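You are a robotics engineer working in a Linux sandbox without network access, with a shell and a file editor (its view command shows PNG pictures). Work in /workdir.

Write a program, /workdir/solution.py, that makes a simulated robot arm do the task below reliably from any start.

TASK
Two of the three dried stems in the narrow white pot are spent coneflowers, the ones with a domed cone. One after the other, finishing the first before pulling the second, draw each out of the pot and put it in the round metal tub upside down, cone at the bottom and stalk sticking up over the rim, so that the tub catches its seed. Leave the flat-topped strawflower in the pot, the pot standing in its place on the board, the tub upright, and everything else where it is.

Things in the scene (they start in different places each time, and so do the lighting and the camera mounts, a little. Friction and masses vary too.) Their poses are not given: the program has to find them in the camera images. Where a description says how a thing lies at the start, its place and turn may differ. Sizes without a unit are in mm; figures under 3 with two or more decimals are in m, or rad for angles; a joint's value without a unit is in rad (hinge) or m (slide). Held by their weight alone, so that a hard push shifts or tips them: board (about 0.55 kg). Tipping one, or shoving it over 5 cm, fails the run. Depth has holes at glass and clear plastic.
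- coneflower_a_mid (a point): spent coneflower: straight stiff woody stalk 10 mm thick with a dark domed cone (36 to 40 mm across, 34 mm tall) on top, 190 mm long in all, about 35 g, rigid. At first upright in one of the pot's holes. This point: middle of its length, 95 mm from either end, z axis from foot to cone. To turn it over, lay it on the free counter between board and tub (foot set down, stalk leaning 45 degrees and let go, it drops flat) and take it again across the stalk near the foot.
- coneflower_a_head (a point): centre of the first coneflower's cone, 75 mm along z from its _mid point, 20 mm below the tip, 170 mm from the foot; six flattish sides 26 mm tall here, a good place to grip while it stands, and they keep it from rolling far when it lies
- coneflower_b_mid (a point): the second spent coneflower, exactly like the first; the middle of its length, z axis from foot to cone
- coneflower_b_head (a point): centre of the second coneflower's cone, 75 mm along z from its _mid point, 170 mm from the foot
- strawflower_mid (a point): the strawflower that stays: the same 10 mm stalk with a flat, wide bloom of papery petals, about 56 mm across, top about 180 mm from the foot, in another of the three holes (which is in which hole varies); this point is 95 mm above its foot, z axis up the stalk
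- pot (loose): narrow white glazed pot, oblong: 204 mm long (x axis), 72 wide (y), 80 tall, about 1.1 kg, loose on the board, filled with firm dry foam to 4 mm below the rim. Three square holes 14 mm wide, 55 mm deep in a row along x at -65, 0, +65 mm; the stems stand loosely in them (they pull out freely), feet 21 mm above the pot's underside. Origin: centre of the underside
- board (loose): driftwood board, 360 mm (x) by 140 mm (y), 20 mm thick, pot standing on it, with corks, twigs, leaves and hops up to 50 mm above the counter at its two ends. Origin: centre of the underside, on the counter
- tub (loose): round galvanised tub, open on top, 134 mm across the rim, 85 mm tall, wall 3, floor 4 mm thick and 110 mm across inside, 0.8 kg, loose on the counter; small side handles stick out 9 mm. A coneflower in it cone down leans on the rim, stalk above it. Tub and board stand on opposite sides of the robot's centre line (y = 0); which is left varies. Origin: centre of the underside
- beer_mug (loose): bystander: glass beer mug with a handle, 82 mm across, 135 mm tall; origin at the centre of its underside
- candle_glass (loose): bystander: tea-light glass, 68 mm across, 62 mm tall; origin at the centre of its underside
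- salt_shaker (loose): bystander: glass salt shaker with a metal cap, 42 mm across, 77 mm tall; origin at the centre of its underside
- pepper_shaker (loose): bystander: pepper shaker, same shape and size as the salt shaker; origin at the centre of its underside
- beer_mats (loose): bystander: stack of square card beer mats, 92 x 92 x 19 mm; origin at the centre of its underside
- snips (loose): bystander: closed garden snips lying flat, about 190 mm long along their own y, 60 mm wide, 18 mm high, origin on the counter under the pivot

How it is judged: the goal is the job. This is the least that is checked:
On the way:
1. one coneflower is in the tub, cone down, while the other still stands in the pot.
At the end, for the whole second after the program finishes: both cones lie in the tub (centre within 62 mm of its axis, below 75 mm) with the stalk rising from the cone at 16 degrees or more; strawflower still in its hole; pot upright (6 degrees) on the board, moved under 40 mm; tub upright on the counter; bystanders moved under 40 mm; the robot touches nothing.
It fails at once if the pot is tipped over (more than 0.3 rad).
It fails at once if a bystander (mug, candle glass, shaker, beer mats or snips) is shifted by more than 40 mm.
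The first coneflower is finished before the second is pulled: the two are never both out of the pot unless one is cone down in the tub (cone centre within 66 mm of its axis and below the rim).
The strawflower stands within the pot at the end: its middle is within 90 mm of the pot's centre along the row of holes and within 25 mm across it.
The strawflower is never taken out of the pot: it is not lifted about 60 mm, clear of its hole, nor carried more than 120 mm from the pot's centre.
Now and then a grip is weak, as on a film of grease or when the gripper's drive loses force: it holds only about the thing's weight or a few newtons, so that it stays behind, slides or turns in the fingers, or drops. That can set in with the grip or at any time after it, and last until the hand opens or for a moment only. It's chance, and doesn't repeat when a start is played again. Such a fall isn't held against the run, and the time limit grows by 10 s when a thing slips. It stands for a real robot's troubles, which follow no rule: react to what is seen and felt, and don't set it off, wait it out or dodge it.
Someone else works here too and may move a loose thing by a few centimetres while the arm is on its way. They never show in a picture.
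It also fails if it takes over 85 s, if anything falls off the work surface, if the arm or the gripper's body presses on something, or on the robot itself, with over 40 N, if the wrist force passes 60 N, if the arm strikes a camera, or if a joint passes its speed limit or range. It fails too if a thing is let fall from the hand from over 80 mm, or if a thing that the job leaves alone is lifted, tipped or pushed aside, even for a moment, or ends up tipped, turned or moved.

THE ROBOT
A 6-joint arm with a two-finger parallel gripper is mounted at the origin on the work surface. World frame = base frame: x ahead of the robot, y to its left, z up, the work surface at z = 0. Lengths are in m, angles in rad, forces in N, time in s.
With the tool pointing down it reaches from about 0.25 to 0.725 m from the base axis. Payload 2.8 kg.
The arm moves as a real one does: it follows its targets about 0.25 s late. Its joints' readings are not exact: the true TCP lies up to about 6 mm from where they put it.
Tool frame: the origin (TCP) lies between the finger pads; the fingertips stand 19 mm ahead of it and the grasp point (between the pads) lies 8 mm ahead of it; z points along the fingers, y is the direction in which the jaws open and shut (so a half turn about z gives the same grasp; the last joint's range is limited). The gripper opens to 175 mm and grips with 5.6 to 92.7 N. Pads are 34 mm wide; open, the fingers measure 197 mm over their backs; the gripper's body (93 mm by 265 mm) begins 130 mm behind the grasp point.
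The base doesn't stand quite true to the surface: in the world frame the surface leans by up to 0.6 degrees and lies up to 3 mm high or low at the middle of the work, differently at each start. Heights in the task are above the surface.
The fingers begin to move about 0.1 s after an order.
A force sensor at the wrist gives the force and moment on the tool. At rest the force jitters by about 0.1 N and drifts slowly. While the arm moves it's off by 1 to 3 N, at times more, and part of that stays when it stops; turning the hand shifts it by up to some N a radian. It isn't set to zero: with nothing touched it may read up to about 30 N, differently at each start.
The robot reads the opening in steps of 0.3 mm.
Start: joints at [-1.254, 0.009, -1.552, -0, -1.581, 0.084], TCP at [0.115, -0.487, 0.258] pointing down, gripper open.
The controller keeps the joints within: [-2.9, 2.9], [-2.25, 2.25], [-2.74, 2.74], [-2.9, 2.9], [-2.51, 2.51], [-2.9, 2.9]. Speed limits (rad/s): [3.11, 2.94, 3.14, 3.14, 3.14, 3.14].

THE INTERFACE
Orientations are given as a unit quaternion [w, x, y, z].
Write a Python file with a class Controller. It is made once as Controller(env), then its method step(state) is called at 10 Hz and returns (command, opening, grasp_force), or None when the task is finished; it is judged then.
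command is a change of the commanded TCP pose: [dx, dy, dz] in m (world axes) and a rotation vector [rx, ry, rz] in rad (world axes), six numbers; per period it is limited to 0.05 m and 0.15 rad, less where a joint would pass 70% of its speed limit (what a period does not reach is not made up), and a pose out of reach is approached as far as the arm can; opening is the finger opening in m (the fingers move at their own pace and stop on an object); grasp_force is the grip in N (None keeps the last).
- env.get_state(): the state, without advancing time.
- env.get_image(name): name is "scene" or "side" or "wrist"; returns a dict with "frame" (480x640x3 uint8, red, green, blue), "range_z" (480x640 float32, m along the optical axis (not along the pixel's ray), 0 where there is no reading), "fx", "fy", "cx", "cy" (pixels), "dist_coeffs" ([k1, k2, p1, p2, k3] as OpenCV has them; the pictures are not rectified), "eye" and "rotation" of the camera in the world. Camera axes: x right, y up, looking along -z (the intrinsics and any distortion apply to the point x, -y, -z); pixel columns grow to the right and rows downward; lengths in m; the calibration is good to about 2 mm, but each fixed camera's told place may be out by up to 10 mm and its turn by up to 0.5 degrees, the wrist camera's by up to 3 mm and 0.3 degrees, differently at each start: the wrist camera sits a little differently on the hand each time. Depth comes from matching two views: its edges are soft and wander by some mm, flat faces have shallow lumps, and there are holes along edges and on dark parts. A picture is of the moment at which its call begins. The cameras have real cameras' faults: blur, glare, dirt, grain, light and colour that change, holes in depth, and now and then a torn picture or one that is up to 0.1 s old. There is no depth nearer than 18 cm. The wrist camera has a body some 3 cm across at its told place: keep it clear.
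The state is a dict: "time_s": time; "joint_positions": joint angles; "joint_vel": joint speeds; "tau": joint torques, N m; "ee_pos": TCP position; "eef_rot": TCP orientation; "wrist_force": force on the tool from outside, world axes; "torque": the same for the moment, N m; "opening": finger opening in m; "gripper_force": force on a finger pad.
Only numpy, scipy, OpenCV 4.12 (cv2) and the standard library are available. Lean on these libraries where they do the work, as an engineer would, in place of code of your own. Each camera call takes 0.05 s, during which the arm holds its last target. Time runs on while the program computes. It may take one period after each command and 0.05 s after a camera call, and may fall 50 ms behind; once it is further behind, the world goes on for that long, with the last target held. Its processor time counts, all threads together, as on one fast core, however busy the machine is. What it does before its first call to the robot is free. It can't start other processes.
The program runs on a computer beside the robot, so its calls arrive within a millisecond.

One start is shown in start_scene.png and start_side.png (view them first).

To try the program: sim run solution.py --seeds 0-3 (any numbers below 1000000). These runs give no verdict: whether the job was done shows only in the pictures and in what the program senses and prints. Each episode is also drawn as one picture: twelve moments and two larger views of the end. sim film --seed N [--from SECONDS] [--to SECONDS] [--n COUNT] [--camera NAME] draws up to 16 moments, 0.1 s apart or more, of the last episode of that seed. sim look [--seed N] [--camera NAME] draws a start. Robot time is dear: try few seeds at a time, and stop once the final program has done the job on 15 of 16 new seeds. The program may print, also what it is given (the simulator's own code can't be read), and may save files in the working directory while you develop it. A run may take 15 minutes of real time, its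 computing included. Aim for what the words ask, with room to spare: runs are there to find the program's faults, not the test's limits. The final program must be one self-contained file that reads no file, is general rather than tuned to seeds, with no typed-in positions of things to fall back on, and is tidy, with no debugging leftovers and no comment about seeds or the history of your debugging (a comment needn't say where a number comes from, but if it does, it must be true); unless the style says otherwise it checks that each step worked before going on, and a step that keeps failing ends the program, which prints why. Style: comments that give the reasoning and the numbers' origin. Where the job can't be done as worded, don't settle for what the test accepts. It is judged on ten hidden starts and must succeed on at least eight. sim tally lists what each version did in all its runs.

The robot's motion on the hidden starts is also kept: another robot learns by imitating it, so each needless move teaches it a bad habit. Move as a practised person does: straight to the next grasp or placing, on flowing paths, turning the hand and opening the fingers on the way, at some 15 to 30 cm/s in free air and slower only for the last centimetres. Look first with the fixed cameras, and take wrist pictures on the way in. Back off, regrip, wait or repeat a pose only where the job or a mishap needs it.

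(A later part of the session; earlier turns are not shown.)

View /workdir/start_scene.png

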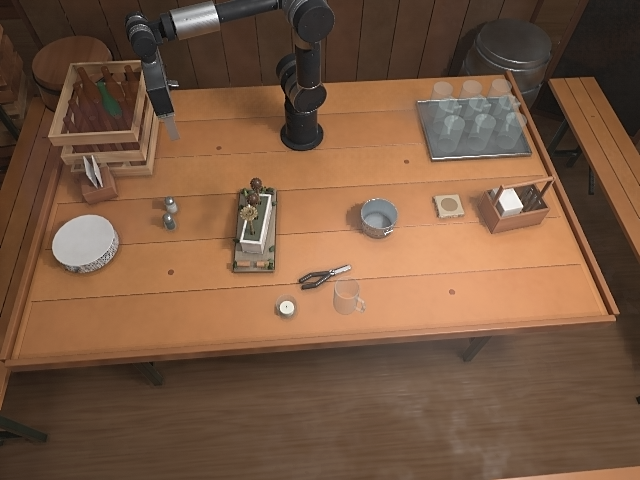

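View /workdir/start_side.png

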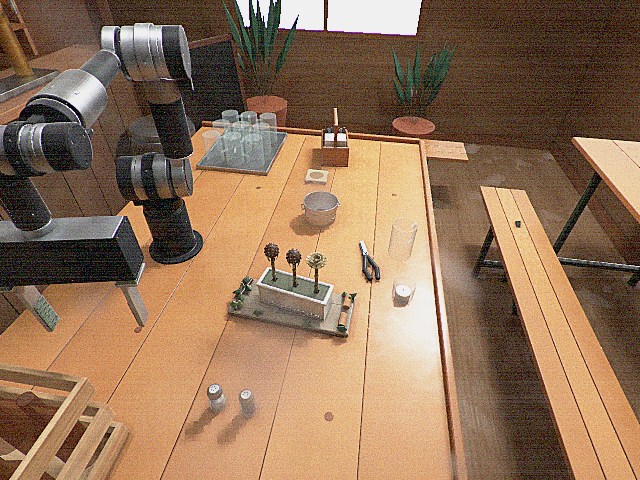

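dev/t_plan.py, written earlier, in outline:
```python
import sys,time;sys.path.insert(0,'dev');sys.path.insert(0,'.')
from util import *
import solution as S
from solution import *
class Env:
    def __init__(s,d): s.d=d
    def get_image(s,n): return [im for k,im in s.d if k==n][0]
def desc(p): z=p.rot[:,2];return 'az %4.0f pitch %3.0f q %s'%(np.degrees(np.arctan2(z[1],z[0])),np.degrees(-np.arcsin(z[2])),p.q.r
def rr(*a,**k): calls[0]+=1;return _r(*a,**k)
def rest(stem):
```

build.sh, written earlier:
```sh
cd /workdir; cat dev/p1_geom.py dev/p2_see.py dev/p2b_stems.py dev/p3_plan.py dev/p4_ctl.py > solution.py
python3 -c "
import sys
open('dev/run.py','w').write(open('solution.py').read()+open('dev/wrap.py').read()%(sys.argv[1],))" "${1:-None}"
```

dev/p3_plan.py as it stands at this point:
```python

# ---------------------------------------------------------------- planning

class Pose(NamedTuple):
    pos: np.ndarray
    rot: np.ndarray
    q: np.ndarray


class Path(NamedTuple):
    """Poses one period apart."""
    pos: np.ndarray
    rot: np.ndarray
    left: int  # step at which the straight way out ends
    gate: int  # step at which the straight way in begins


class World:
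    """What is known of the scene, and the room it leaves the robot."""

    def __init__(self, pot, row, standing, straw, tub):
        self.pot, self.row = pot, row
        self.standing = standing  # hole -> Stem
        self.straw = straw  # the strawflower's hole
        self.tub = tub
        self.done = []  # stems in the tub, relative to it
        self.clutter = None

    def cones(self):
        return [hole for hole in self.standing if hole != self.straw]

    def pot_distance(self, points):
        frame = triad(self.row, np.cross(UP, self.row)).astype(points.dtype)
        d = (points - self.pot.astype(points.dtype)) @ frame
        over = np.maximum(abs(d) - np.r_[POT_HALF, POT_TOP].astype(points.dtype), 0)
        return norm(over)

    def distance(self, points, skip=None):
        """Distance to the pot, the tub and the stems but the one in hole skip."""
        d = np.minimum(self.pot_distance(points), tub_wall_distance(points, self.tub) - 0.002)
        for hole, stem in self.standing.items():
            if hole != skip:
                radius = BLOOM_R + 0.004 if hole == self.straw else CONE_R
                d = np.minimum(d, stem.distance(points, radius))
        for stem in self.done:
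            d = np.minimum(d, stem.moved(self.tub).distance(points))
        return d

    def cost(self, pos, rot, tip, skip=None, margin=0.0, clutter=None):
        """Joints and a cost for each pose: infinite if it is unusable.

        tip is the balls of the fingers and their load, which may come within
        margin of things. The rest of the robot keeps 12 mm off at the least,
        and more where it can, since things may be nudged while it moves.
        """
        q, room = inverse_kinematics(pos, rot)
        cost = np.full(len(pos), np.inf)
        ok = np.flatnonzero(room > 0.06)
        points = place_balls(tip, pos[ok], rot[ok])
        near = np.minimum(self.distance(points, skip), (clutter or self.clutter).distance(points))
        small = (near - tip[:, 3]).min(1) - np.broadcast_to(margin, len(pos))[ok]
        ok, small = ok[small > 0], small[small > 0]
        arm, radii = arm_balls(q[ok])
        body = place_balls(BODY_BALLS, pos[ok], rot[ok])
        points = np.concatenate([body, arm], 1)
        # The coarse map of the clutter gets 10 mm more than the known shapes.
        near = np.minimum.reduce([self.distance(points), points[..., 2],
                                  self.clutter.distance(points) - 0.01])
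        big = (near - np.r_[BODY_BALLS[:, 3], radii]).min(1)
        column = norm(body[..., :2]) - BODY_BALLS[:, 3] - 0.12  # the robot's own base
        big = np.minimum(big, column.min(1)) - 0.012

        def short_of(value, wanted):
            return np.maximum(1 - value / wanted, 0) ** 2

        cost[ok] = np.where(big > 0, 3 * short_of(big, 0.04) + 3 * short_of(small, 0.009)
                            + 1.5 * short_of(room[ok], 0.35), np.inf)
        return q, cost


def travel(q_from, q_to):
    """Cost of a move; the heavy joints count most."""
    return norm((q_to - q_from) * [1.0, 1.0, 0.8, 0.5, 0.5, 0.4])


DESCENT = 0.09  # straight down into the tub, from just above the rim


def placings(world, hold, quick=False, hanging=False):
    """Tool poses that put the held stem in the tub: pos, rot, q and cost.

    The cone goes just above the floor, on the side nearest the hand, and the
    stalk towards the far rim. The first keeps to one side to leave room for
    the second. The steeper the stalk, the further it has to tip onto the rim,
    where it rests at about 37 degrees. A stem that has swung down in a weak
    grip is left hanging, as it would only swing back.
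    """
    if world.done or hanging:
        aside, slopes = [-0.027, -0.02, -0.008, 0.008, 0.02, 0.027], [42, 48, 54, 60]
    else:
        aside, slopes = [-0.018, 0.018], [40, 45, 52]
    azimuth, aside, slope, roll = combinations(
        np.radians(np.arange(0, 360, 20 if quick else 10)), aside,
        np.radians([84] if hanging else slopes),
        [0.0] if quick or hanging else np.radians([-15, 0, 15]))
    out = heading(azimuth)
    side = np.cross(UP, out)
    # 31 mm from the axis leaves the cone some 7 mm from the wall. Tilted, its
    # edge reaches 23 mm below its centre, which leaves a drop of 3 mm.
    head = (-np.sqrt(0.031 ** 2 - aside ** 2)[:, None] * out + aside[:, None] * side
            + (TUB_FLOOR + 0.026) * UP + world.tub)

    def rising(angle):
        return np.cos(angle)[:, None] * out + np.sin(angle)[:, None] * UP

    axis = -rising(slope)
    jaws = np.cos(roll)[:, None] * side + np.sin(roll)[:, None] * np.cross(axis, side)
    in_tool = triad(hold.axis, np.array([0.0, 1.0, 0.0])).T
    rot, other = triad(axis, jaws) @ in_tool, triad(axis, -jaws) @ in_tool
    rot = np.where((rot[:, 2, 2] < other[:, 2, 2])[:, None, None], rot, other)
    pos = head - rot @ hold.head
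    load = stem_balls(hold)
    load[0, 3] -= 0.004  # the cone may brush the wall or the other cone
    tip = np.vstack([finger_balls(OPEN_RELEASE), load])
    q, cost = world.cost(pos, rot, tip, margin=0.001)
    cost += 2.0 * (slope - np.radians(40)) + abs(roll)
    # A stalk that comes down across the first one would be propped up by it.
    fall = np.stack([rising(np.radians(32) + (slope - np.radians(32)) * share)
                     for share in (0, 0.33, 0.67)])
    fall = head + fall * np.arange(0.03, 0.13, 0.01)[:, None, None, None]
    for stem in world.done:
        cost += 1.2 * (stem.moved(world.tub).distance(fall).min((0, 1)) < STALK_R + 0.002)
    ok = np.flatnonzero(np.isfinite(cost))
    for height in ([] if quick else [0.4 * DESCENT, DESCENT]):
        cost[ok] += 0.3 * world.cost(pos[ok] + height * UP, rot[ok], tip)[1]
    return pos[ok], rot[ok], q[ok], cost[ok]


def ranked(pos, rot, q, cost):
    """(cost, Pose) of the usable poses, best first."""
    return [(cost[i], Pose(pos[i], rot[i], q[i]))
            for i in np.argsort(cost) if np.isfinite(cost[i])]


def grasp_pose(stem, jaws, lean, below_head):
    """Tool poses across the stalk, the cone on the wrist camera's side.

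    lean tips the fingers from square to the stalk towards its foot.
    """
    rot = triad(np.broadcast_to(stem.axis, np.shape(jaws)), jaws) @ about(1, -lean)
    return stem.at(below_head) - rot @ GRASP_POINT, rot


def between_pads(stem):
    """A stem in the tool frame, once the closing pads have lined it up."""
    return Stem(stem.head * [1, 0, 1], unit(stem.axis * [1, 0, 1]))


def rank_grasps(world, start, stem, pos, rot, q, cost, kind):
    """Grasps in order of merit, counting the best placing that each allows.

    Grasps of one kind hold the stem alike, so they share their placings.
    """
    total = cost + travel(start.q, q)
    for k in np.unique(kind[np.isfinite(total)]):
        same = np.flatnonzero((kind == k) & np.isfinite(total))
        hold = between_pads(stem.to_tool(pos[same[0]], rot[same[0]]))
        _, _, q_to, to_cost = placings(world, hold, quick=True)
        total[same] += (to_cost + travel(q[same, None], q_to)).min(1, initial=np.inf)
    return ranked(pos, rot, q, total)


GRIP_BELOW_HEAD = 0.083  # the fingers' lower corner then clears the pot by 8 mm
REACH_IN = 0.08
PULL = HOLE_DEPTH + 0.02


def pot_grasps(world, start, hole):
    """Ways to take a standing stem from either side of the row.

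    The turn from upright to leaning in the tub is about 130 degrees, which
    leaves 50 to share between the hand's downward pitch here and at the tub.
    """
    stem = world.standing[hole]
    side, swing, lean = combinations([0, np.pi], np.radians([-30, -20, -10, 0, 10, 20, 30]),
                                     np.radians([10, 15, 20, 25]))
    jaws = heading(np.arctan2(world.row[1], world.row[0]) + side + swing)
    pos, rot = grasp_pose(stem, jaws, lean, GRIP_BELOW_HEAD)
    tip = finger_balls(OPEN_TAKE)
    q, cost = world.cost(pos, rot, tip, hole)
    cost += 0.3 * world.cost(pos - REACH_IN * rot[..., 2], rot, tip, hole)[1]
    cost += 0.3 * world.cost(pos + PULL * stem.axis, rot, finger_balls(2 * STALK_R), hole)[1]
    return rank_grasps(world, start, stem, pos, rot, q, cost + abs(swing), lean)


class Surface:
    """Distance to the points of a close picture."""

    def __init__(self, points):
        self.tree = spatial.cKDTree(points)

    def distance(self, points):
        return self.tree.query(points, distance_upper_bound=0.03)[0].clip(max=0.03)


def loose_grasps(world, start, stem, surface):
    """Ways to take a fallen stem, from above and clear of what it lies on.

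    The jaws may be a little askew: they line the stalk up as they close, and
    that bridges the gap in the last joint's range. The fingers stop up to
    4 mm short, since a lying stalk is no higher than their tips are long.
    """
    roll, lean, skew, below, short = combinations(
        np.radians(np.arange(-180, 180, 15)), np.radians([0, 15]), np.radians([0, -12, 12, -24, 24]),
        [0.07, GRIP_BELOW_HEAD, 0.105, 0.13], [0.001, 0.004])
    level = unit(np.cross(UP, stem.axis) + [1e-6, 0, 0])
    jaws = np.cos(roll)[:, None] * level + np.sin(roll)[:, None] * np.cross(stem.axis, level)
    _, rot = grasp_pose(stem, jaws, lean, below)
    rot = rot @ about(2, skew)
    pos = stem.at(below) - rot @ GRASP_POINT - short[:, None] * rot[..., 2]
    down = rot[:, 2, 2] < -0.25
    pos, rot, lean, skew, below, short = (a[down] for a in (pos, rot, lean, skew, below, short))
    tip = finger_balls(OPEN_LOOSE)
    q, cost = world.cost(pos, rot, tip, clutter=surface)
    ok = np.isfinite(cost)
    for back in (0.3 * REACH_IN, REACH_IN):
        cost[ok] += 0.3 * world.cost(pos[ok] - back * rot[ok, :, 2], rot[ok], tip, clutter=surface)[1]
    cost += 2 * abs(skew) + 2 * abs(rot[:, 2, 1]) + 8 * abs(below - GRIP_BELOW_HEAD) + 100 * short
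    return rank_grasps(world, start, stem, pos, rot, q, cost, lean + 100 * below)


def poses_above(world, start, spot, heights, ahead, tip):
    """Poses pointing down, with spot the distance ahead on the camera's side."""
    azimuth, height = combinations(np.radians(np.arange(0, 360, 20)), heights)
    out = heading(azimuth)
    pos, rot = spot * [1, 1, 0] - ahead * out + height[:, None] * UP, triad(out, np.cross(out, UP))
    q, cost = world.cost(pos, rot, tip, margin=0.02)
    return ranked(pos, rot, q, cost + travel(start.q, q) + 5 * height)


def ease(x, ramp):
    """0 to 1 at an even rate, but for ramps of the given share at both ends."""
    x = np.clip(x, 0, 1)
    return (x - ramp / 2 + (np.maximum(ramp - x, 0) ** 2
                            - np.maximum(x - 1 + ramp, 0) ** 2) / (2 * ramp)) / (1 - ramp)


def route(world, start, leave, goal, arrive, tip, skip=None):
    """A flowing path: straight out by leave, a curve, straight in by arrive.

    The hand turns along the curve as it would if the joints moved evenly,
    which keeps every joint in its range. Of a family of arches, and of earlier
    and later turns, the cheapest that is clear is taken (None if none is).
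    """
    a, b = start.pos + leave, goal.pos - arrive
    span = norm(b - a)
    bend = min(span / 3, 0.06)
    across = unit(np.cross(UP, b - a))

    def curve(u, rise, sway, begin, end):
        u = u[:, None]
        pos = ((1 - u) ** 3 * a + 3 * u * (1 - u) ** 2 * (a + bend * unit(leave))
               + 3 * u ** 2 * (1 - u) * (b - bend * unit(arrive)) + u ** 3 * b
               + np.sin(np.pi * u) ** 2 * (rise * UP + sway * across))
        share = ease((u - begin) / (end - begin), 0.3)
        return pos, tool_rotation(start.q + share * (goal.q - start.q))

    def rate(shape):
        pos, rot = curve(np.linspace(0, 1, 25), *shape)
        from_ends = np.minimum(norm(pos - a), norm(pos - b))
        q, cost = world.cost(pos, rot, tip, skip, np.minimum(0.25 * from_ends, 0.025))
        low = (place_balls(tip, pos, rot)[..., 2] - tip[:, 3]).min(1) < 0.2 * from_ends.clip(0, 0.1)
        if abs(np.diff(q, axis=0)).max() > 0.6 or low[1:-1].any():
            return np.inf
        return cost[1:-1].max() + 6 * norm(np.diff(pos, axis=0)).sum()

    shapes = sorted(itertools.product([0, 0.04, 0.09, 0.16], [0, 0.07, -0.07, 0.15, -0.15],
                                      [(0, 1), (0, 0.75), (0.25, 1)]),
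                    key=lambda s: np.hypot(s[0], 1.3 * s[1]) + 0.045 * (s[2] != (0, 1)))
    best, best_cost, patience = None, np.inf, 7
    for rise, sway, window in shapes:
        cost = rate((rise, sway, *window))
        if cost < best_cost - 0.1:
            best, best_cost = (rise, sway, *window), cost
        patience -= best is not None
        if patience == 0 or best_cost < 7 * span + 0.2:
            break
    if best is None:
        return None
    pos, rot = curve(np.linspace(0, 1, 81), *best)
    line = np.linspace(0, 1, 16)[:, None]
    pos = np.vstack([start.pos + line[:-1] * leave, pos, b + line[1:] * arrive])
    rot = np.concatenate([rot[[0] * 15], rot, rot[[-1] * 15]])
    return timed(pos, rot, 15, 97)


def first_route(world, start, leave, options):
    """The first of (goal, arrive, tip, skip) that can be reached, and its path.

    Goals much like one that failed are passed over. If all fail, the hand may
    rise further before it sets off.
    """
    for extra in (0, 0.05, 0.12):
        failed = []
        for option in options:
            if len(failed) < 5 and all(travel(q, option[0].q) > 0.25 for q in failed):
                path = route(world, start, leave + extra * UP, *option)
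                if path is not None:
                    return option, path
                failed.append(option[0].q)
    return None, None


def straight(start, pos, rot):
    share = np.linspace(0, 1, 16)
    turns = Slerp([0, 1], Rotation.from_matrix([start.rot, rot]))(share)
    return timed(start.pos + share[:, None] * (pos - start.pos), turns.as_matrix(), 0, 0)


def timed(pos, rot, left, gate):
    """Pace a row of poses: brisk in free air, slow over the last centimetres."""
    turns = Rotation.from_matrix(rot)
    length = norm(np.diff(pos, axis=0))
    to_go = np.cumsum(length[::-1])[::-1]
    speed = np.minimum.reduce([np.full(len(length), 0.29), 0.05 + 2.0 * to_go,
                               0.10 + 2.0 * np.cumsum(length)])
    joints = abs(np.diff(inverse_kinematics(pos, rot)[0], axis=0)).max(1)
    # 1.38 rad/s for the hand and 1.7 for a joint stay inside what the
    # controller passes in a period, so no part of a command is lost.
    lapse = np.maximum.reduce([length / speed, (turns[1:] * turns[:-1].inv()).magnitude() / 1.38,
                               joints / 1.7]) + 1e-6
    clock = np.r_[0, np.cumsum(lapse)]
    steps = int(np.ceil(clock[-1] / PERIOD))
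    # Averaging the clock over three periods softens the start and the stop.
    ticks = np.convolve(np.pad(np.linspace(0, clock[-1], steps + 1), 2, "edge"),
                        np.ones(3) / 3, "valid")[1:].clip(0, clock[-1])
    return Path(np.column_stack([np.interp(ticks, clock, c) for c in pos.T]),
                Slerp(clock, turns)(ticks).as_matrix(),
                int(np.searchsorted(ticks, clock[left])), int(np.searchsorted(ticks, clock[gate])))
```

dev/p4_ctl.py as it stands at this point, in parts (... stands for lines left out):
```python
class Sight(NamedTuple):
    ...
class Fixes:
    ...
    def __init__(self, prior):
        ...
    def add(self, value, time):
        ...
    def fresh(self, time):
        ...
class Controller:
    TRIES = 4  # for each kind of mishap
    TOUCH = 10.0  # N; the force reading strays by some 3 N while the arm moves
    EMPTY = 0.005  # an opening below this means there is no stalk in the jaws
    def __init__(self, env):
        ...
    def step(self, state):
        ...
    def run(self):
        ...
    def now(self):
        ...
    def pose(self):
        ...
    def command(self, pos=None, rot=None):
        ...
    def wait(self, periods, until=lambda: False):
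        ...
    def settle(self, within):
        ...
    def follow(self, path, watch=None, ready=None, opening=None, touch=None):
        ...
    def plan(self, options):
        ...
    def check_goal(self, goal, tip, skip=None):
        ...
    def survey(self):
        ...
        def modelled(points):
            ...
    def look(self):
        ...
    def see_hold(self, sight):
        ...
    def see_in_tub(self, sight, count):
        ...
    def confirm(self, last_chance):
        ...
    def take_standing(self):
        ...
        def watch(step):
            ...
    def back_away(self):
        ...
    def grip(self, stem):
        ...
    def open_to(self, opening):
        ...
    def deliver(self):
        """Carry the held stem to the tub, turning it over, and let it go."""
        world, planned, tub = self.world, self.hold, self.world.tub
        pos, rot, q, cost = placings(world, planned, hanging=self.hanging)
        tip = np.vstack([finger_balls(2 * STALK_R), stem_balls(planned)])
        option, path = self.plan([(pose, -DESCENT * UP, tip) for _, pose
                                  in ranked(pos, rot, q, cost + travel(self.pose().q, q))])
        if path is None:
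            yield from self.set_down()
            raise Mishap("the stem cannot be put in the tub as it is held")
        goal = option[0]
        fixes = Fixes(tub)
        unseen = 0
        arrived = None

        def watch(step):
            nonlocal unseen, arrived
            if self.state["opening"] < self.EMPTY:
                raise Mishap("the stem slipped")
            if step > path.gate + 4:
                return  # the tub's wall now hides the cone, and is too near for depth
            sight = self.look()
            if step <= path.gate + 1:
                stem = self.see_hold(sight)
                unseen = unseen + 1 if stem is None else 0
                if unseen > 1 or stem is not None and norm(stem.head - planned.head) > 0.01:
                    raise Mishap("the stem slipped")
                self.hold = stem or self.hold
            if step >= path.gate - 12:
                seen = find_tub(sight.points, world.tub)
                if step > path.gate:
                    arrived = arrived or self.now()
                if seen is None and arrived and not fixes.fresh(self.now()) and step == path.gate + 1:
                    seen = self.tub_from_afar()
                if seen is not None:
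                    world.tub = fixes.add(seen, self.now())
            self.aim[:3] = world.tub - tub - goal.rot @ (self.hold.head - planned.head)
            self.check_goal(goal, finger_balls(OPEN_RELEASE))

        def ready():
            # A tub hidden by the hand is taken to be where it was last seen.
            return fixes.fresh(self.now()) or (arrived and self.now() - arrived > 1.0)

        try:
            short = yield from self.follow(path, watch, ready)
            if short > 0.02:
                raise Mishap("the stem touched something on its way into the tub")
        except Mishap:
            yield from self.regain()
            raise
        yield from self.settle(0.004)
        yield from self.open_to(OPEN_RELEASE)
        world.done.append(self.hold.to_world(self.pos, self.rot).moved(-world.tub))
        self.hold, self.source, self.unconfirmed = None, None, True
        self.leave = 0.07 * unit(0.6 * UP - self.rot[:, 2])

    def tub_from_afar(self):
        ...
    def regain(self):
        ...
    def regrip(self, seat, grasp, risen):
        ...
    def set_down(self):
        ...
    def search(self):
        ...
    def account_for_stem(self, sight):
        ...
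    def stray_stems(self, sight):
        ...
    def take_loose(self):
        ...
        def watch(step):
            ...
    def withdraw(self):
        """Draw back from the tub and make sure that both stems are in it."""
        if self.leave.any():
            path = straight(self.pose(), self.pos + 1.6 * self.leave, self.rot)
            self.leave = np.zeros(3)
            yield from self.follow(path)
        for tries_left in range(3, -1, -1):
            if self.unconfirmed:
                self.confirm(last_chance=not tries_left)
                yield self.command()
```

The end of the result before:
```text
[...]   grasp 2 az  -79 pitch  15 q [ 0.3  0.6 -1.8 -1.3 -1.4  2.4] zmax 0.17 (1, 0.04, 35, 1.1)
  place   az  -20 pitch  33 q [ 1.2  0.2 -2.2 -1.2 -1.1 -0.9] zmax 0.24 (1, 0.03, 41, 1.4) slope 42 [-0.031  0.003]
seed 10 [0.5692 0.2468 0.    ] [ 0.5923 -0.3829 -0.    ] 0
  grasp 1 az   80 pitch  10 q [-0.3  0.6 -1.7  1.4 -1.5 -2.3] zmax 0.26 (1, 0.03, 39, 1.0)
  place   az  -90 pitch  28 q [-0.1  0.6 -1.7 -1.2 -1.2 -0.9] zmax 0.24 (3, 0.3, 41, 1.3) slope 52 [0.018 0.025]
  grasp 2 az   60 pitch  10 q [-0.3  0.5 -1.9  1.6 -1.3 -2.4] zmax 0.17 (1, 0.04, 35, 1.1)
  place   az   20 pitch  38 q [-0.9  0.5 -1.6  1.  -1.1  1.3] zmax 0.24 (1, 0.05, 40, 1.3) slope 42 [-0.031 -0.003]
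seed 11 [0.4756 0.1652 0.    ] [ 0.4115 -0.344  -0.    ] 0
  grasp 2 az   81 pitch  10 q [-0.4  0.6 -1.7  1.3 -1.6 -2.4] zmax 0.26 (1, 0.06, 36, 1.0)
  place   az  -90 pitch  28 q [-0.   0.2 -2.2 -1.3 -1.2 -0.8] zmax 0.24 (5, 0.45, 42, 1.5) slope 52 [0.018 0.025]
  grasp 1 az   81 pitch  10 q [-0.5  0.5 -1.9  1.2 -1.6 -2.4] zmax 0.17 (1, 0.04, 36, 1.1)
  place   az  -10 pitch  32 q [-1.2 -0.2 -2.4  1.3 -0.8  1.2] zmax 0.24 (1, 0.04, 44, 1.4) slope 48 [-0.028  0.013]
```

```bash
cd /workdir; cat > dev/t_why.py <<'E'
import sys;sys.path.insert(0,'dev')
from t_plan import *
import t_plan
oc=World.cost
def why(self,pos,rot,tip,skip=None,margin=0.0,clutter=None):
    q,c=oc(self,pos,rot,tip,skip,margin,clutter)
    if len(pos)==25:
        _,room=inverse_kinematics(pos,rot);pts=place_balls(tip,pos,rot)
        sm=(np.minimum(self.distance(pts,skip),self.clutter.distance(pts))-tip[:,3]).min(1)-margin
        arm,ra=arm_balls(q);body=place_balls(BODY_BALLS,pos,rot)
        b=(self.distance(body)-BODY_BALLS[:,3]).min(1)-.012;a=(self.distance(arm)-ra).min(1)-.012
        last.append(''.join('.' if np.isfinite(c[i]) else 'J' if room[i]<=.06 else 't' if sm[i]<=0 else 'b' if b[i]<=0 else 'a' if a[i]<=0 else 'c' for i in range(25))+' q3 %.2f q5 %.2f'%(q[:,2].min(),q[:,4].min()))
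    return q,c
World.cost=why;last=[]
def rr(*a,**k):
    last.clear();r=t_plan._r(*a,**k)
    if r is None: print(' fail',desc(a[3]));[print('    ',last[i]) for i in(0,1,2,5,12,len(last)-1)]
    return r
S.route=rr
for i in(1,8):
    c=Controller(Env(pickle.load(open(f'data/c{i}.pkl','rb'))));c.pos,c.rot=st['ee_pos'],matrix(st['eef_rot']);c.survey();trial(c,True)
E
python3 dev/t_why.py | head -90
```

```text
  grasp 0 az  -80 pitch  15 q [ 0.4  0.4 -2.1 -1.2 -1.5  2.6] zmax 0.31 (0, 0.08, 31, 1.3)
  place   az  -60 pitch  23 q [ 1.1  0.5 -1.9 -0.9 -1.6 -0.6] zmax 0.24 (0, 0.03, 38, 1.5) slope 52 [-0.028  0.013]
 fail az  -70 pitch  25 q [ 0.3  0.4 -2.  -1.3 -1.3  2.3]
     .ccc.....ttttttt......... q3 -1.95 q5 -1.74
     .ccc......tt............. q3 -1.94 q5 -1.76
     .ccc.....ttttt........... q3 -1.94 q5 -1.75
     .ccc..................... q3 -1.97 q5 -1.75
     .cc...................... q3 -2.08 q5 -1.81
     .c....................... q3 -2.23 q5 -1.96
 fail az  -80 pitch  20 q [ 0.4  0.6 -1.8 -1.2 -1.4  2.4]
     .ccc.....tttttt.......... q3 -1.83 q5 -1.75
     .ccc......ttt............ q3 -1.83 q5 -1.77
     .cc......ttttt....bb..... q3 -1.83 q5 -1.77
     .ccc......ttt............ q3 -1.90 q5 -1.75
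     .cc...................... q3 -1.97 q5 -1.84
     .c....................... q3 -2.18 q5 -1.94
 fail az  -50 pitch  20 q [ 0.2  0.2 -2.3 -1.7 -1.   2.5]
     .cc......ttttttttbbbb.... q3 -2.41 q5 -1.74
     .cc.......ttt....bbb..... q3 -2.41 q5 -1.75
     .cc......ttttttttbb...... q3 -2.41 q5 -1.74
     .cc..............bbbb.... q3 -2.41 q5 -1.75
     .c....................... q3 -2.46 q5 -1.79
     .c..................b.... q3 -2.52 q5 -1.99
 fail az   70 pitch  20 q [-0.8  0.9 -1.1  1.1 -1.8 -2.1]
     .c....tttt.JJJJJJJJtt.... q3 -1.83 q5 -2.29
     .c....ttt.JJJJJJJJJtt.... q3 -1.83 q5 -2.35
     .cc...ttJJJ.btttttttt.... q3 -1.83 q5 -2.17
     .c.....tt.....JJJJJJJ.... q3 -2.00 q5 -2.56
     .c........JJJJJJJJJJt.... q3 -1.83 q5 -2.35
     .c...........JJJJJJJJ.... q3 -2.16 q5 -2.47
 fail az   80 pitch  20 q [-0.8  1.1 -0.8  1.  -2.  -2.1]
     .c....ttt..JJJJJJJJJJJJ.. q3 -1.83 q5 -2.44
     .c....ttt.JJJJJJJJJJJJJ.. q3 -1.83 q5 -2.51
     .cc...ttJJJJJttttttt..... q3 -1.83 q5 -2.20
     .c.....tt.....JJJJJJJJJJ. q3 -2.00 q5 -2.59
     .c........JJJJJJJJJJJJJ.. q3 -1.83 q5 -2.45
     .c...........JJJJJJJJJJJ. q3 -2.16 q5 -2.64
  grasp 2 az  -70 pitch  25 q [ 0.3  0.4 -2.  -1.3 -1.3  2.3] zmax 0.25 (0, 1.04, 39, 1.6)
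  place   az  -70 pitch  17 q [ 1.   0.8 -1.6 -0.9 -1.8 -0.6] zmax 0.24 (0, 0.04, 40, 1.5) slope 48 [0.011 0.029]
  grasp 0 az   95 pitch  10 q [-0.3  0.5 -2.   1.2 -1.7 -2.5] zmax 0.26 (0, 0.1, 37, 1.0)
 fail az -130 pitch  28 q [ 0.1  0.7 -1.6 -0.7 -1.8 -0.6]
     .........JJJJJJJJJ....... q3 -1.98 q5 -2.31
     .........JJJJJJJJJJ...... q3 -1.98 q5 -2.38
     ........JJJJJJJ.......... q3 -1.98 q5 -2.31
     ...........JJJJJJJJJ..... q3 -1.98 q5 -2.40
     ........JJJJJJJJJJJ...... q3 -1.98 q5 -2.40
     ........JJJJJJJJJJJJ..... q3 -2.06 q5 -2.49
 fail az -110 pitch  28 q [ 0.2  0.5 -1.8 -0.9 -1.6 -0.7]
     .........JJJJJJJ......... q3 -1.98 q5 -2.29
     .........JJJJJJJJ........ q3 -1.98 q5 -2.36
     ........JJJJJ............ q3 -1.98 q5 -2.27
     ...........JJJJJJJ....... q3 -1.98 q5 -2.39
     ........JJJJJJJJJ........ q3 -1.98 q5 -2.38
     ........JJJJJJJJJJJ...... q3 -2.04 q5 -2.49
  place   az -100 pitch  28 q [ 0.2  0.3 -2.1 -1.  -1.5 -0.7] zmax 0.24 (0, 0.94, 42, 1.6) slope 52 [-0.013  0.028]
  grasp 2 az   85 pitch  10 q [-0.2  0.6 -1.8  1.3 -1.6 -2.4] zmax 0.17 (0, 0.12, 36, 1.1)
 fail az -110 pitch  32 q [ 0.1  0.5 -1.8 -0.9 -1.5 -0.7]
     ..........JJJJJJ......... q3 -1.81 q5 -2.25
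     ..........JJJJJJJ........ q3 -1.81 q5 -2.33
     ........JJJJJ............ q3 -1.81 q5 -2.27
     ............JJJJJJ....... q3 -1.81 q5 -2.34
     ...tt....JJJJJJJJ........ q3 -1.81 q5 -2.34
     ..tttt....JJJJJJJJ....... q3 -1.96 q5 -2.41
 fail az -120 pitch  26 q [ 0.1  0.7 -1.6 -0.8 -1.7 -0.7]
     ..........JJJJJJJ........ q3 -1.81 q5 -2.35
     .........JJJJJJJJJ....... q3 -1.81 q5 -2.43
     ........JJJJJJJ.......... q3 -1.81 q5 -2.38
     ............JJJJJJJ...... q3 -1.81 q5 -2.42
     ...ttt...JJJJJJJJJ....... q3 -1.81 q5 -2.41
     ..tttt....JJJJJJJJJ...... q3 -1.96 q5 -2.45
 fail az -136 pitch  25 q [ 0.   0.9 -1.3 -0.7 -1.9 -0.8]
     ..........JJJJJJJJJJ..... q3 -1.81 q5 -2.41
     .........JJJJJJJJJJJ..... q3 -1.81 q5 -2.48
     ........JJJJJJJJJJ....... q3 -1.81 q5 -2.44
     ............JJJJJJJJJ.... q3 -1.81 q5 -2.47
     ...ttt...JJJJJJJJJJJ..... q3 -1.81 q5 -2.45
     ..tttt....JJJJJJJJJJJ.... q3 -1.96 q5 -2.48
 fail az  -93 pitch  30 q [ 0.2  0.3 -2.1 -1.  -1.3 -0.5]
     ..........JJJJJ.......... q3 -2.11 q5 -2.22
     .........JJJJJJ.......... q3 -2.11 q5 -2.31
     ........JJJJ............. q3 -2.11 q5 -2.24
     ............JJJJJ........ q3 -2.11 q5 -2.31
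     ...tt....JJJJJJJ......... q3 -2.11 q5 -2.31
     ..tttt....JJJJJJJJ....... q3 -2.11 q5 -2.39
 fail az -153 pitch  30 q [-0.1  0.9 -1.2 -0.5 -2.  -0.3]
     ..........JJJJJJJJJJJJ... q3 -1.81 q5 -2.35
     ..........JJJJJJJJJJJJ... q3 -1.81 q5 -2.42
     .........JJJJJJJJJJJJ.... q3 -1.81 q5 -2.40
     ............JJJJJJJJJJ... q3 -1.81 q5 -2.40
     ...ttt....JJJJJJJJJJJJ... q3 -1.81 q5 -2.41
Exception ignored on flushing sys.stdout:
BrokenPipeError: [Errno 32] Broken pipe
```

```bash
cd /workdir; python3 - <<'E'
s=open('dev/p3_plan.py').read()
def rep(a,b):
    global s
    assert s.count(a)>=1,a
    s=s.replace(a,b)
a=s.index('def route(');b=s.index('def first_route')
s=s[:a]+'''def route(world, start, leave, goal, arrive, tip, skip=None):
    """A flowing path: straight out by leave, a curve, straight in by arrive.

    Along the curve the hand turns either the shortest way or as it would if
    the joints moved evenly, which goes round the gaps in their ranges. Of a
    family of arches, and of earlier and later turns, the plainest are tried
    first and the cheapest that is clear is taken (None if none is).
    """
    a, b = start.pos + leave, goal.pos - arrive
    bend = min(norm(b - a) / 3, 0.06)
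    across = unit(np.cross(UP, b - a))
    shortest = Rotation.from_matrix(goal.rot @ start.rot.T).as_rotvec()

    def curve(count, rise, sway, window, by_joints):
        u = np.linspace(0, 1, count)[:, None]
        pos = ((1 - u) ** 3 * a + 3 * u * (1 - u) ** 2 * (a + bend * unit(leave))
               + 3 * u ** 2 * (1 - u) * (b - bend * unit(arrive)) + u ** 3 * b
               + np.sin(np.pi * u) ** 2 * (rise * UP + sway * across))
        share = ease((u - window[0]) / np.ptp(window), 0.3)
        if by_joints:
            return pos, tool_rotation(start.q + share * (goal.q - start.q))
        return pos, turn(share * shortest) @ start.rot

    def rate(shapes, count=25):
        pos, rot = (np.concatenate(part) for part in zip(*(curve(count, *s) for s in shapes)))
        # Away from its two ends the path keeps the fingers 25 mm off things.
        margin = np.minimum(0.25 * np.minimum(norm(pos - a), norm(pos - b)), 0.025)
        q, cost = world.cost(pos, rot, tip, skip, margin)
        cost[(place_balls(tip, pos, rot)[..., 2] - tip[:, 3]).min(1) < margin] = np.inf
        pos, q, cost = pos.reshape(-1, count, 3), q.reshape(-1, count, 6), cost.reshape(-1, count)
        cost[abs(np.diff(q, axis=1)).max((1, 2)) > 0.6] = np.inf
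        return (cost[:, 1:-1].max(1) + 5 * norm(np.diff(pos, axis=1)).sum(1)
                + 0.7 * travel(q[:, :-1], q[:, 1:]).sum(1))

    shapes = sorted(itertools.product([0, 0.04, 0.09, 0.16], [0, 0.07, -0.07, 0.15, -0.15],
                                      [(0, 1), (0, 0.75), (0.25, 1)], [False, True]),
                    key=lambda s: np.hypot(s[0], 1.2 * s[1]) + 0.045 * (s[2] != (0, 1)))
    for batch in (shapes[:18], shapes[18:54], shapes[54:]):
        cost = rate(batch) + [0.15 * (s[2] != (0, 1)) for s in batch]
        if np.isfinite(cost.min()):
            pos, rot = curve(81, *batch[cost.argmin()])
            line = np.linspace(0, 1, 16)[:, None]
            pos = np.vstack([start.pos + line[:-1] * leave, pos, b + line[1:] * arrive])
            return timed(pos, np.concatenate([rot[[0] * 15], rot, rot[[-1] * 15]]), 15, 97)
    return None


'''+s[b:]
rep('''    for height in ([] if quick else [0.4 * DESCENT, DESCENT]):
        cost[ok] += 0.3 * world.cost(pos[ok] + height * UP, rot[ok], tip)[1]
''','''    if not quick:
        for shift in (0.4 * DESCENT * UP, DESCENT * UP, 1.5 * way_out(rot[ok])):
            cost[ok] += 0.3 * world.cost(pos[ok] + shift, rot[ok], tip[:-len(load)])[1]
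''')
rep('''def placings(''','''def way_out(rot):
    """Back and up from a stem just let go, so that it slides out of the pads."""
    return 0.07 * unit(0.6 * UP - rot[..., 2])


def placings(''')
open('dev/p3_plan.py','w').write(s)
s=open('dev/p4_ctl.py').read()
rep("0.07 * unit(0.6 * UP - self.rot[:, 2])","way_out(self.rot)")
rep("self.pos + 1.6 * self.leave","self.pos + 1.5 * self.leave")
open('dev/p4_ctl.py','w').write(s)
E
bash dev/build.sh; export OMP_NUM_THREADS=1 OPENBLAS_NUM_THREADS=1; python3 dev/t_plan.py
cat > dev/t_rand.py <<'E'
import sys;sys.path.insert(0,'dev')
from t_plan import *
rng=np.random.default_rng(int(sys.argv[1]));bad=0;N=0;allr=[]
for i in range(12):
    c=Controller(Env(pickle.load(open(f'data/c{i}.pkl','rb'))));c.pos,c.rot=st['ee_pos'],matrix(st['eef_rot']);c.survey();w0=c.world
    # erase the old board, keep the bystanders
    F=w0.clutter.filled;cells=np.moveaxis(np.indices(F.shape),0,-1)*Clutter.CELL+Clutter.LOW
    F[w0.pot_distance(cells*[1,1,0])<.13]=False;w0.clutter.field=((ndimage.distance_transform_edt(~F)-.5)*Clutter.CELL).astype('f4')
    n=0
    while n<5:
        sg=rng.choice([-1,1]);pot=np.array([rng.uniform(.38,.61),sg*rng.uniform(.15,.36),0]);tub=np.array([rng.uniform(.39,.61),-sg*rng.uniform(.15,.39),0]);row=heading(np.array(rng.uniform(-.3,.3)))
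        if w0.clutter.distance(np.array([tub+.03*UP]))[0]<.1 or w0.clutter.distance(pot+.03*UP+np.outer([-.12,0,.12],row)).min()<.09: continue
        n+=1;N+=1;c.world=w=World(pot,row,{k:Stem(pot+(k-1)*.065*row+HEAD_Z*UP,UP) for k in range(3)},int(rng.integers(3)),tub);w.clutter=w0.clutter
        r=trial(c,False)
        if isinstance(r[-1],str) or max(x[1] for x in r)>.5 or max(x[3] for x in r)>1.9: print(i,pot,tub,w.straw,r)
        bad+=isinstance(r[-1],str)
print(bad,N)
E
for k in 1 2 3; do python3 dev/t_rand.py $k > data/rand$k.txt & done; wait; cat data/rand?.txt
```

```text
seed 0 [0.4245 0.2194 0.    ] [ 0.424  -0.2194 -0.    ] 2
  grasp 1 az   84 pitch  10 q [-0.4  0.4 -2.   1.2 -1.6 -2.5] zmax 0.26 (1, 0.08, 36, 1.0)
  place   az -128 pitch  33 q [ 0.1  0.6 -1.7 -0.7 -1.7 -0.8] zmax 0.24 (1, 0.06, 32, 1.4) slope 45 [-0.008  0.03 ]
  grasp 0 az   84 pitch  10 q [-0.4  0.3 -2.2  1.2 -1.6 -2.6] zmax 0.17 (1, 0.06, 32, 1.1)
  place   az -120 pitch  32 q [ 0.1  0.6 -1.7 -0.8 -1.6 -0.7] zmax 0.24 (1, 0.07, 33, 1.4) slope 48 [0.029 0.011]
seed 1 [ 0.5516 -0.1854  0.    ] [ 0.4464  0.1735 -0.    ] 1
  grasp 0 az  -80 pitch  15 q [ 0.4  0.4 -2.1 -1.2 -1.5  2.6] zmax 0.31 (1, 0.1, 31, 1.3)
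  place   az  -40 pitch  23 q [ 1.1  0.3 -2.2 -1.1 -1.4 -0.6] zmax 0.24 (1, 0.06, 39, 1.5) slope 52 [-0.008  0.03 ]
  grasp 2 az  -70 pitch  25 q [ 0.3  0.4 -2.  -1.3 -1.3  2.3] zmax 0.22 (1, 0.07, 42, 1.4)
  place   az   70 pitch  23 q [-0.4  0.1 -2.2  1.3 -1.3  0.8] zmax 0.24 (1, 0.05, 32, 1.5) slope 42 [-0.018 -0.025]
seed 2 [0.4846 0.1795 0.    ] [ 0.4471 -0.2201 -0.    ] 1
  grasp 2 az   77 pitch  10 q [-0.4  0.6 -1.8  1.3 -1.6 -2.4] zmax 0.26 (1, 0.08, 37, 1.0)
  place   az -128 pitch  33 q [ 0.1  0.6 -1.6 -0.7 -1.7 -0.9] zmax 0.24 (1, 0.05, 32, 1.4) slope 45 [-0.008  0.03 ]
  grasp 0 az   97 pitch  15 q [-0.3  0.5 -1.8  1.1 -1.7 -2.4] zmax 0.18 (1, 0.06, 31, 1.1)
  place   az -130 pitch  21 q [ 0.1  0.9 -1.3 -0.8 -1.9 -0.6] zmax 0.24 (1, 0.06, 33, 1.4) slope 54 [0.031 0.005]
seed 3 [ 0.3888 -0.3481  0.    ] [ 0.5433  0.2656 -0.    ] 2
  grasp 1 az  -99 pitch  15 q [ 0.1  0.4 -2.2 -1.2 -1.5  2.6] zmax 0.31 (1, 0.07, 28, 1.6)
  place   az   80 pitch  23 q [-0.1  0.4 -1.9  1.3 -1.3  0.9] zmax 0.24 (1, 0.05, 37, 1.3) slope 52 [-0.022 -0.022]
  grasp 0 az -109 pitch  10 q [ 0.1  0.5 -2.1 -1.1 -1.6  2.7] zmax 0.17 (1, 0.06, 34, 1.0)
  place   az   73 pitch  30 q [-0.   0.3 -1.9  1.3 -1.1  0.9] zmax 0.24 (1, 0.06, 38, 1.3) slope 48 [ 0.02  -0.024]
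seed 4 [0.4813 0.3396 0.    ] [ 0.4828 -0.187  -0.    ] 0
  grasp 2 az   78 pitch  10 q [-0.1  0.5 -1.9  1.5 -1.4 -2.4] zmax 0.26 (1, 0.08, 41, 1.0)
  place   az -110 pitch  28 q [ 0.3  0.6 -1.7 -0.8 -1.6 -0.7] zmax 0.24 (1, 0.05, 34, 1.3) slope 52 [-0.008  0.03 ]
  grasp 1 az   88 pitch  10 q [-0.1  0.5 -1.9  1.4 -1.5 -2.4] zmax 0.17 (1, 0.05, 33, 1.1)
  place   az -120 pitch  32 q [ 0.1  0.7 -1.5 -0.7 -1.7 -0.7] zmax 0.24 (1, 0.07, 34, 1.3) slope 48 [0.029 0.011]
seed 5 [ 0.5441 -0.2345  0.    ] [ 0.4468  0.3162 -0.    ] 2
  grasp 0 az  -97 pitch  15 q [ 0.3  0.6 -1.9 -1.1 -1.6  2.5] zmax 0.31 (1, 0.08, 31, 1.4)
  place   az  120 pitch  23 q [ 0.1  0.7 -1.5  1.  -1.7  0.8] zmax 0.24 (1, 0.05, 34, 1.3) slope 52 [-0.003 -0.031]
  grasp 1 az  -97 pitch  15 q [ 0.3  0.7 -1.7 -1.1 -1.6  2.4] zmax 0.17 (1, 0.06, 33, 1.1)
  place   az  130 pitch  27 q [ 0.2  0.8 -1.3  0.9 -1.8  0.9] zmax 0.24 (1, 0.06, 35, 1.3) slope 48 [ 0.031 -0.005]
seed 6 [0.4302 0.2422 0.    ] [ 0.5532 -0.1599 -0.    ] 1
  grasp 2 az   80 pitch  15 q [-0.3  0.4 -2.   1.3 -1.5 -2.4] zmax 0.26 (1, 0.08, 37, 1.0)
  place   az   40 pitch  23 q [-0.9  0.4 -1.9  1.3 -1.3  0.9] zmax 0.24 (1, 0.05, 39, 1.5) slope 52 [-0.031 -0.002]
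  grasp 0 az   80 pitch  10 q [-0.4  0.2 -2.3  1.3 -1.5 -2.6] zmax 0.17 (1, 0.06, 39, 1.3)
  place   az   50 pitch  32 q [-0.8  0.5 -1.7  1.  -1.4  1. ] zmax 0.24 (1, 0.07, 39, 1.4) slope 48 [ 0.    -0.031]
seed 7 [ 0.5988 -0.2186  0.    ] [ 0.5336  0.3377 -0.    ] 2
  grasp 0 az   58 pitch  20 q [-1.   0.7 -1.4  1.1 -1.7 -2.2] zmax 0.26 (1, 0.08, 31, 1.1)
  place   az   90 pitch  18 q [-0.   0.6 -1.8  1.3 -1.4  0.9] zmax 0.24 (1, 0.05, 37, 1.3) slope 52 [-0.018 -0.025]
  grasp 1 az   58 pitch  15 q [-0.9  0.9 -1.2  1.2 -1.7 -2.2] zmax 0.21 (1, 0.04, 37, 1.3)
  place   az  100 pitch  27 q [ 0.1  0.6 -1.5  1.1 -1.4  1. ] zmax 0.28 (1, 0.04, 37, 1.3) slope 48 [ 0.024 -0.02 ]
seed 8 [0.4573 0.2577 0.    ] [ 0.4268 -0.2322 -0.    ] 1
  grasp 0 az   95 pitch  10 q [-0.3  0.5 -2.   1.2 -1.7 -2.5] zmax 0.26 (1, 0.04, 37, 1.0)
  place   az -120 pitch  28 q [ 0.1  0.6 -1.8 -0.8 -1.7 -0.6] zmax 0.24 (1, 0.03, 33, 1.4) slope 52 [-0.003  0.031]
  grasp 2 az   85 pitch  10 q [-0.2  0.6 -1.8  1.3 -1.6 -2.4] zmax 0.17 (1, 0.03, 33, 1.1)
  place   az -130 pitch  32 q [ 0.   0.7 -1.5 -0.7 -1.7 -0.7] zmax 0.24 (1, 0.04, 34, 1.4) slope 48 [0.031 0.005]
seed 9 [ 0.5364 -0.2105  0.    ] [ 0.4692  0.3075 -0.    ] 1
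  grasp 0 az  -89 pitch  15 q [ 0.4  0.5 -2.  -1.1 -1.6  2.5] zmax 0.31 (1, 0.07, 31, 1.4)
  place   az  110 pitch  23 q [-0.   0.6 -1.6  1.  -1.6  0.9] zmax 0.24 (1, 0.05, 34, 1.3) slope 52 [-0.008 -0.03 ]
  grasp 2 az  -79 pitch  15 q [ 0.3  0.6 -1.8 -1.3 -1.4  2.4] zmax 0.17 (1, 0.05, 33, 1.1)
  place   az  120 pitch  27 q [ 0.1  0.7 -1.3  1.  -1.7  0.9] zmax 0.24 (1, 0.05, 34, 1.3) slope 48 [ 0.029 -0.011]
seed 10 [0.5692 0.2468 0.    ] [ 0.5923 -0.3829 -0.    ] 0
  grasp 1 az   80 pitch  10 q [-0.3  0.6 -1.7  1.4 -1.5 -2.3] zmax 0.26 (1, 0.07, 39, 1.0)
  place   az -110 pitch  28 q [-0.1  0.8 -1.4 -1.  -1.5 -0.9] zmax 0.24 (1, 0.04, 37, 1.3) slope 52 [-0.008  0.03 ]
  grasp 2 az   60 pitch  10 q [-0.3  0.5 -1.9  1.6 -1.3 -2.4] zmax 0.17 (1, 0.05, 33, 1.1)
  place   az -120 pitch  32 q [-0.1  1.  -0.9 -0.9 -1.6 -1. ] zmax 0.24 (1, 0.05, 37, 1.3) slope 48 [0.029 0.011]
seed 11 [0.4756 0.1652 0.    ] [ 0.4115 -0.344  -0.    ] 0
  grasp 2 az   81 pitch  10 q [-0.4  0.6 -1.7  1.3 -1.6 -2.4] zmax 0.26 (1, 0.04, 36, 1.0)
  place   az -130 pitch  28 q [-0.1  0.6 -1.6 -0.8 -1.7 -0.7] zmax 0.24 (1, 0.03, 33, 1.3) slope 52 [0.002 0.031]
  grasp 1 az   91 pitch  10 q [-0.4  0.6 -1.7  1.1 -1.7 -2.4] zmax 0.17 (1, 0.03, 33, 1.1)
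  place   az -140 pitch  32 q [-0.2  0.8 -1.4 -0.7 -1.7 -0.7] zmax 0.24 (1, 0.04, 34, 1.3) slope 48 [ 0.031 -0.   ]
0 60
0 60
0 60
```

```bash
cd /workdir; cat > dev/ends.py <<'E'
import sys,glob,cv2,numpy as np,re
t=[]
for s in sys.argv[1:]:
    f=max(glob.glob(f'pics/film_*_{s}.png'),key=lambda f:int(f.split('_')[1]));o=cv2.imread(f)[675:]
    o=np.hstack([cv2.resize(o[:,:600],(450,338),interpolation=cv2.INTER_AREA),cv2.resize(o[120:390,730:1090],(450,338))]);cv2.putText(o,s,(5,330),0,.9,(0,255,255),2);t.append(o)
if len(t)%2:t.append(t[0]*0)
cv2.imwrite('data/e.png',np.vstack([np.hstack(t[i:i+2]) for i in range(0,len(t),2)]))
E
sim run dev/run.py --seeds 3-6 | grep -v drawn; python3 dev/ends.py 3 4 5 6
```

View /workdir/data/e.png

```text
seed 3: ran (20.8 s, 0.3 s of it while the program computed)
  peaks (forces smoothed over 0.04 s; joint_speed as a share of its limit): {'wrist_N': 3.2, 'joint_speed': 0.47}; upsets: ['tub was moved 25 mm at 6.8 s']
  printed:
    /workdir/data/r_0.1194
      0.0-3.7 take_standing n 28 to [ 0.386 -0.339  0.127] az -100 pitch 15 aim [-3.  2. -3.] short 0.000
      4.1-8.6 deliver n 37 to [0.51  0.301 0.102] az 80 pitch 23 aim [-19.  14.   3.] short 0.000
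      9.0-12.8 take_standing n 33 to [ 0.321 -0.34   0.126] az -99 pitch 15 aim [-0.  0.  0.] short 0.000
      13.2-17.9 deliver n 38 to [0.549 0.301 0.099] az 80 pitch 27 aim [ 0. -0.  1.] short 0.000
      18.2-19.4 move n 11 to [0.537 0.234 0.179] az 80 pitch 27 aim [0. 0. 0.] short 0.000
    Both coneflowers are in the tub, cone down.
      done [(array([-0.025, -0.014,  0.025]), 41), (array([ 0.026, -0.026,  0.023]), 41)] votes [ 0.  -0.9  9.4] aside -0.0002
seed 4: ran (21.24 s, 0.29 s of it while the program computed)
  peaks (forces smoothed over 0.04 s; joint_speed as a share of its limit): {'wrist_N': 1.9, 'joint_speed': 0.4}
  printed:
    /workdir/data/r_0.1194
      0.0-5.0 take_standing n 41 to [0.548 0.323 0.134] az 77 pitch 10 aim [6. 6. 4.] short 0.000
      5.4-9.5 deliver n 34 to [ 0.467 -0.192  0.106] az -110 pitch 28 aim [7. 7. 6.] short 0.000
      9.9-13.7 take_standing n 33 to [0.487 0.337 0.134] az 97 pitch 10 aim [-0. -0. -0.] short 0.000
      14.1-18.3 deliver n 34 to [ 0.491 -0.214  0.103] az -130 pitch 32 aim [ 2. -1.  1.] short 0.000
      18.7-19.8 move n 11 to [ 0.532 -0.165  0.187] az -130 pitch 32 aim [0. 0. 0.] short 0.000
    Both coneflowers are in the tub, cone down.
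      done [(array([0.033, 0.006, 0.023]), 39), (array([-0.006,  0.025,  0.023]), 41)] votes [14.1 -0.  -1. ] aside -0.0000
seed 5: ran (20.36 s, 0.16 s of it while the program computed)
  peaks (forces smoothed over 0.04 s; joint_speed as a share of its limit): {'wrist_N': 2.42, 'joint_speed': 0.41}
  printed:
    /workdir/data/r_0.1194
      0.0-4.0 take_standing n 31 to [ 0.483 -0.214  0.131] az -97 pitch 15 aim [3. 4. 1.] short 0.000
      4.4-8.6 deliver n 34 to [0.43  0.323 0.102] az 120 pitch 23 aim [8. 0. 3.] short 0.000
      9.0-12.8 take_standing n 33 to [ 0.548 -0.222  0.131] az -97 pitch 15 aim [ 0.  0. -0.] short 0.000
      13.2-17.4 deliver n 35 to [0.461 0.349 0.099] az 120 pitch 27 aim [ 1. -0.  1.] short 0.000
      17.8-18.9 move n 11 to [0.495 0.29  0.179] az 120 pitch 27 aim [0. 0. 0.] short 0.000
    Both coneflowers are in the tub, cone down.
      done [(array([-0.01 , -0.028,  0.025]), 40), (array([ 0.028, -0.011,  0.023]), 39)] votes [-0.3 -0.3 10.2] aside 0.0008
seed 6: ran (22.92 s, 0.37 s of it while the program computed)
  peaks (forces smoothed over 0.04 s; joint_speed as a share of its limit): {'wrist_N': 2.03, 'joint_speed': 0.45}
  printed:
    /workdir/data/r_0.1194
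      0.0-4.7 take_standing n 37 to [0.49  0.21  0.135] az 78 pitch 15 aim [ -3. -13.   5.] short 0.000
      5.1-10.0 deliver n 39 to [ 0.549 -0.147  0.106] az 40 pitch 23 aim [ -7. -13.   7.] short 0.000
      10.4-14.8 take_standing n 39 to [0.363 0.238 0.134] az 79 pitch 10 aim [-0.  0. -2.] short 0.000
      15.2-20.0 deliver n 39 to [ 0.579 -0.167  0.104] az 50 pitch 32 aim [-0. -1.  2.] short 0.000
      20.4-21.5 move n 11 to [ 0.539 -0.216  0.188] az 50 pitch 32 aim [0. 0. 0.] short 0.000
    Both coneflowers are in the tub, cone down.
      done [(array([ 0.004, -0.033,  0.023]), 39), (array([-0.032,  0.003,  0.023]), 39)] votes [-0.3 15.5 -1.5] aside 0.0006
4 run
```

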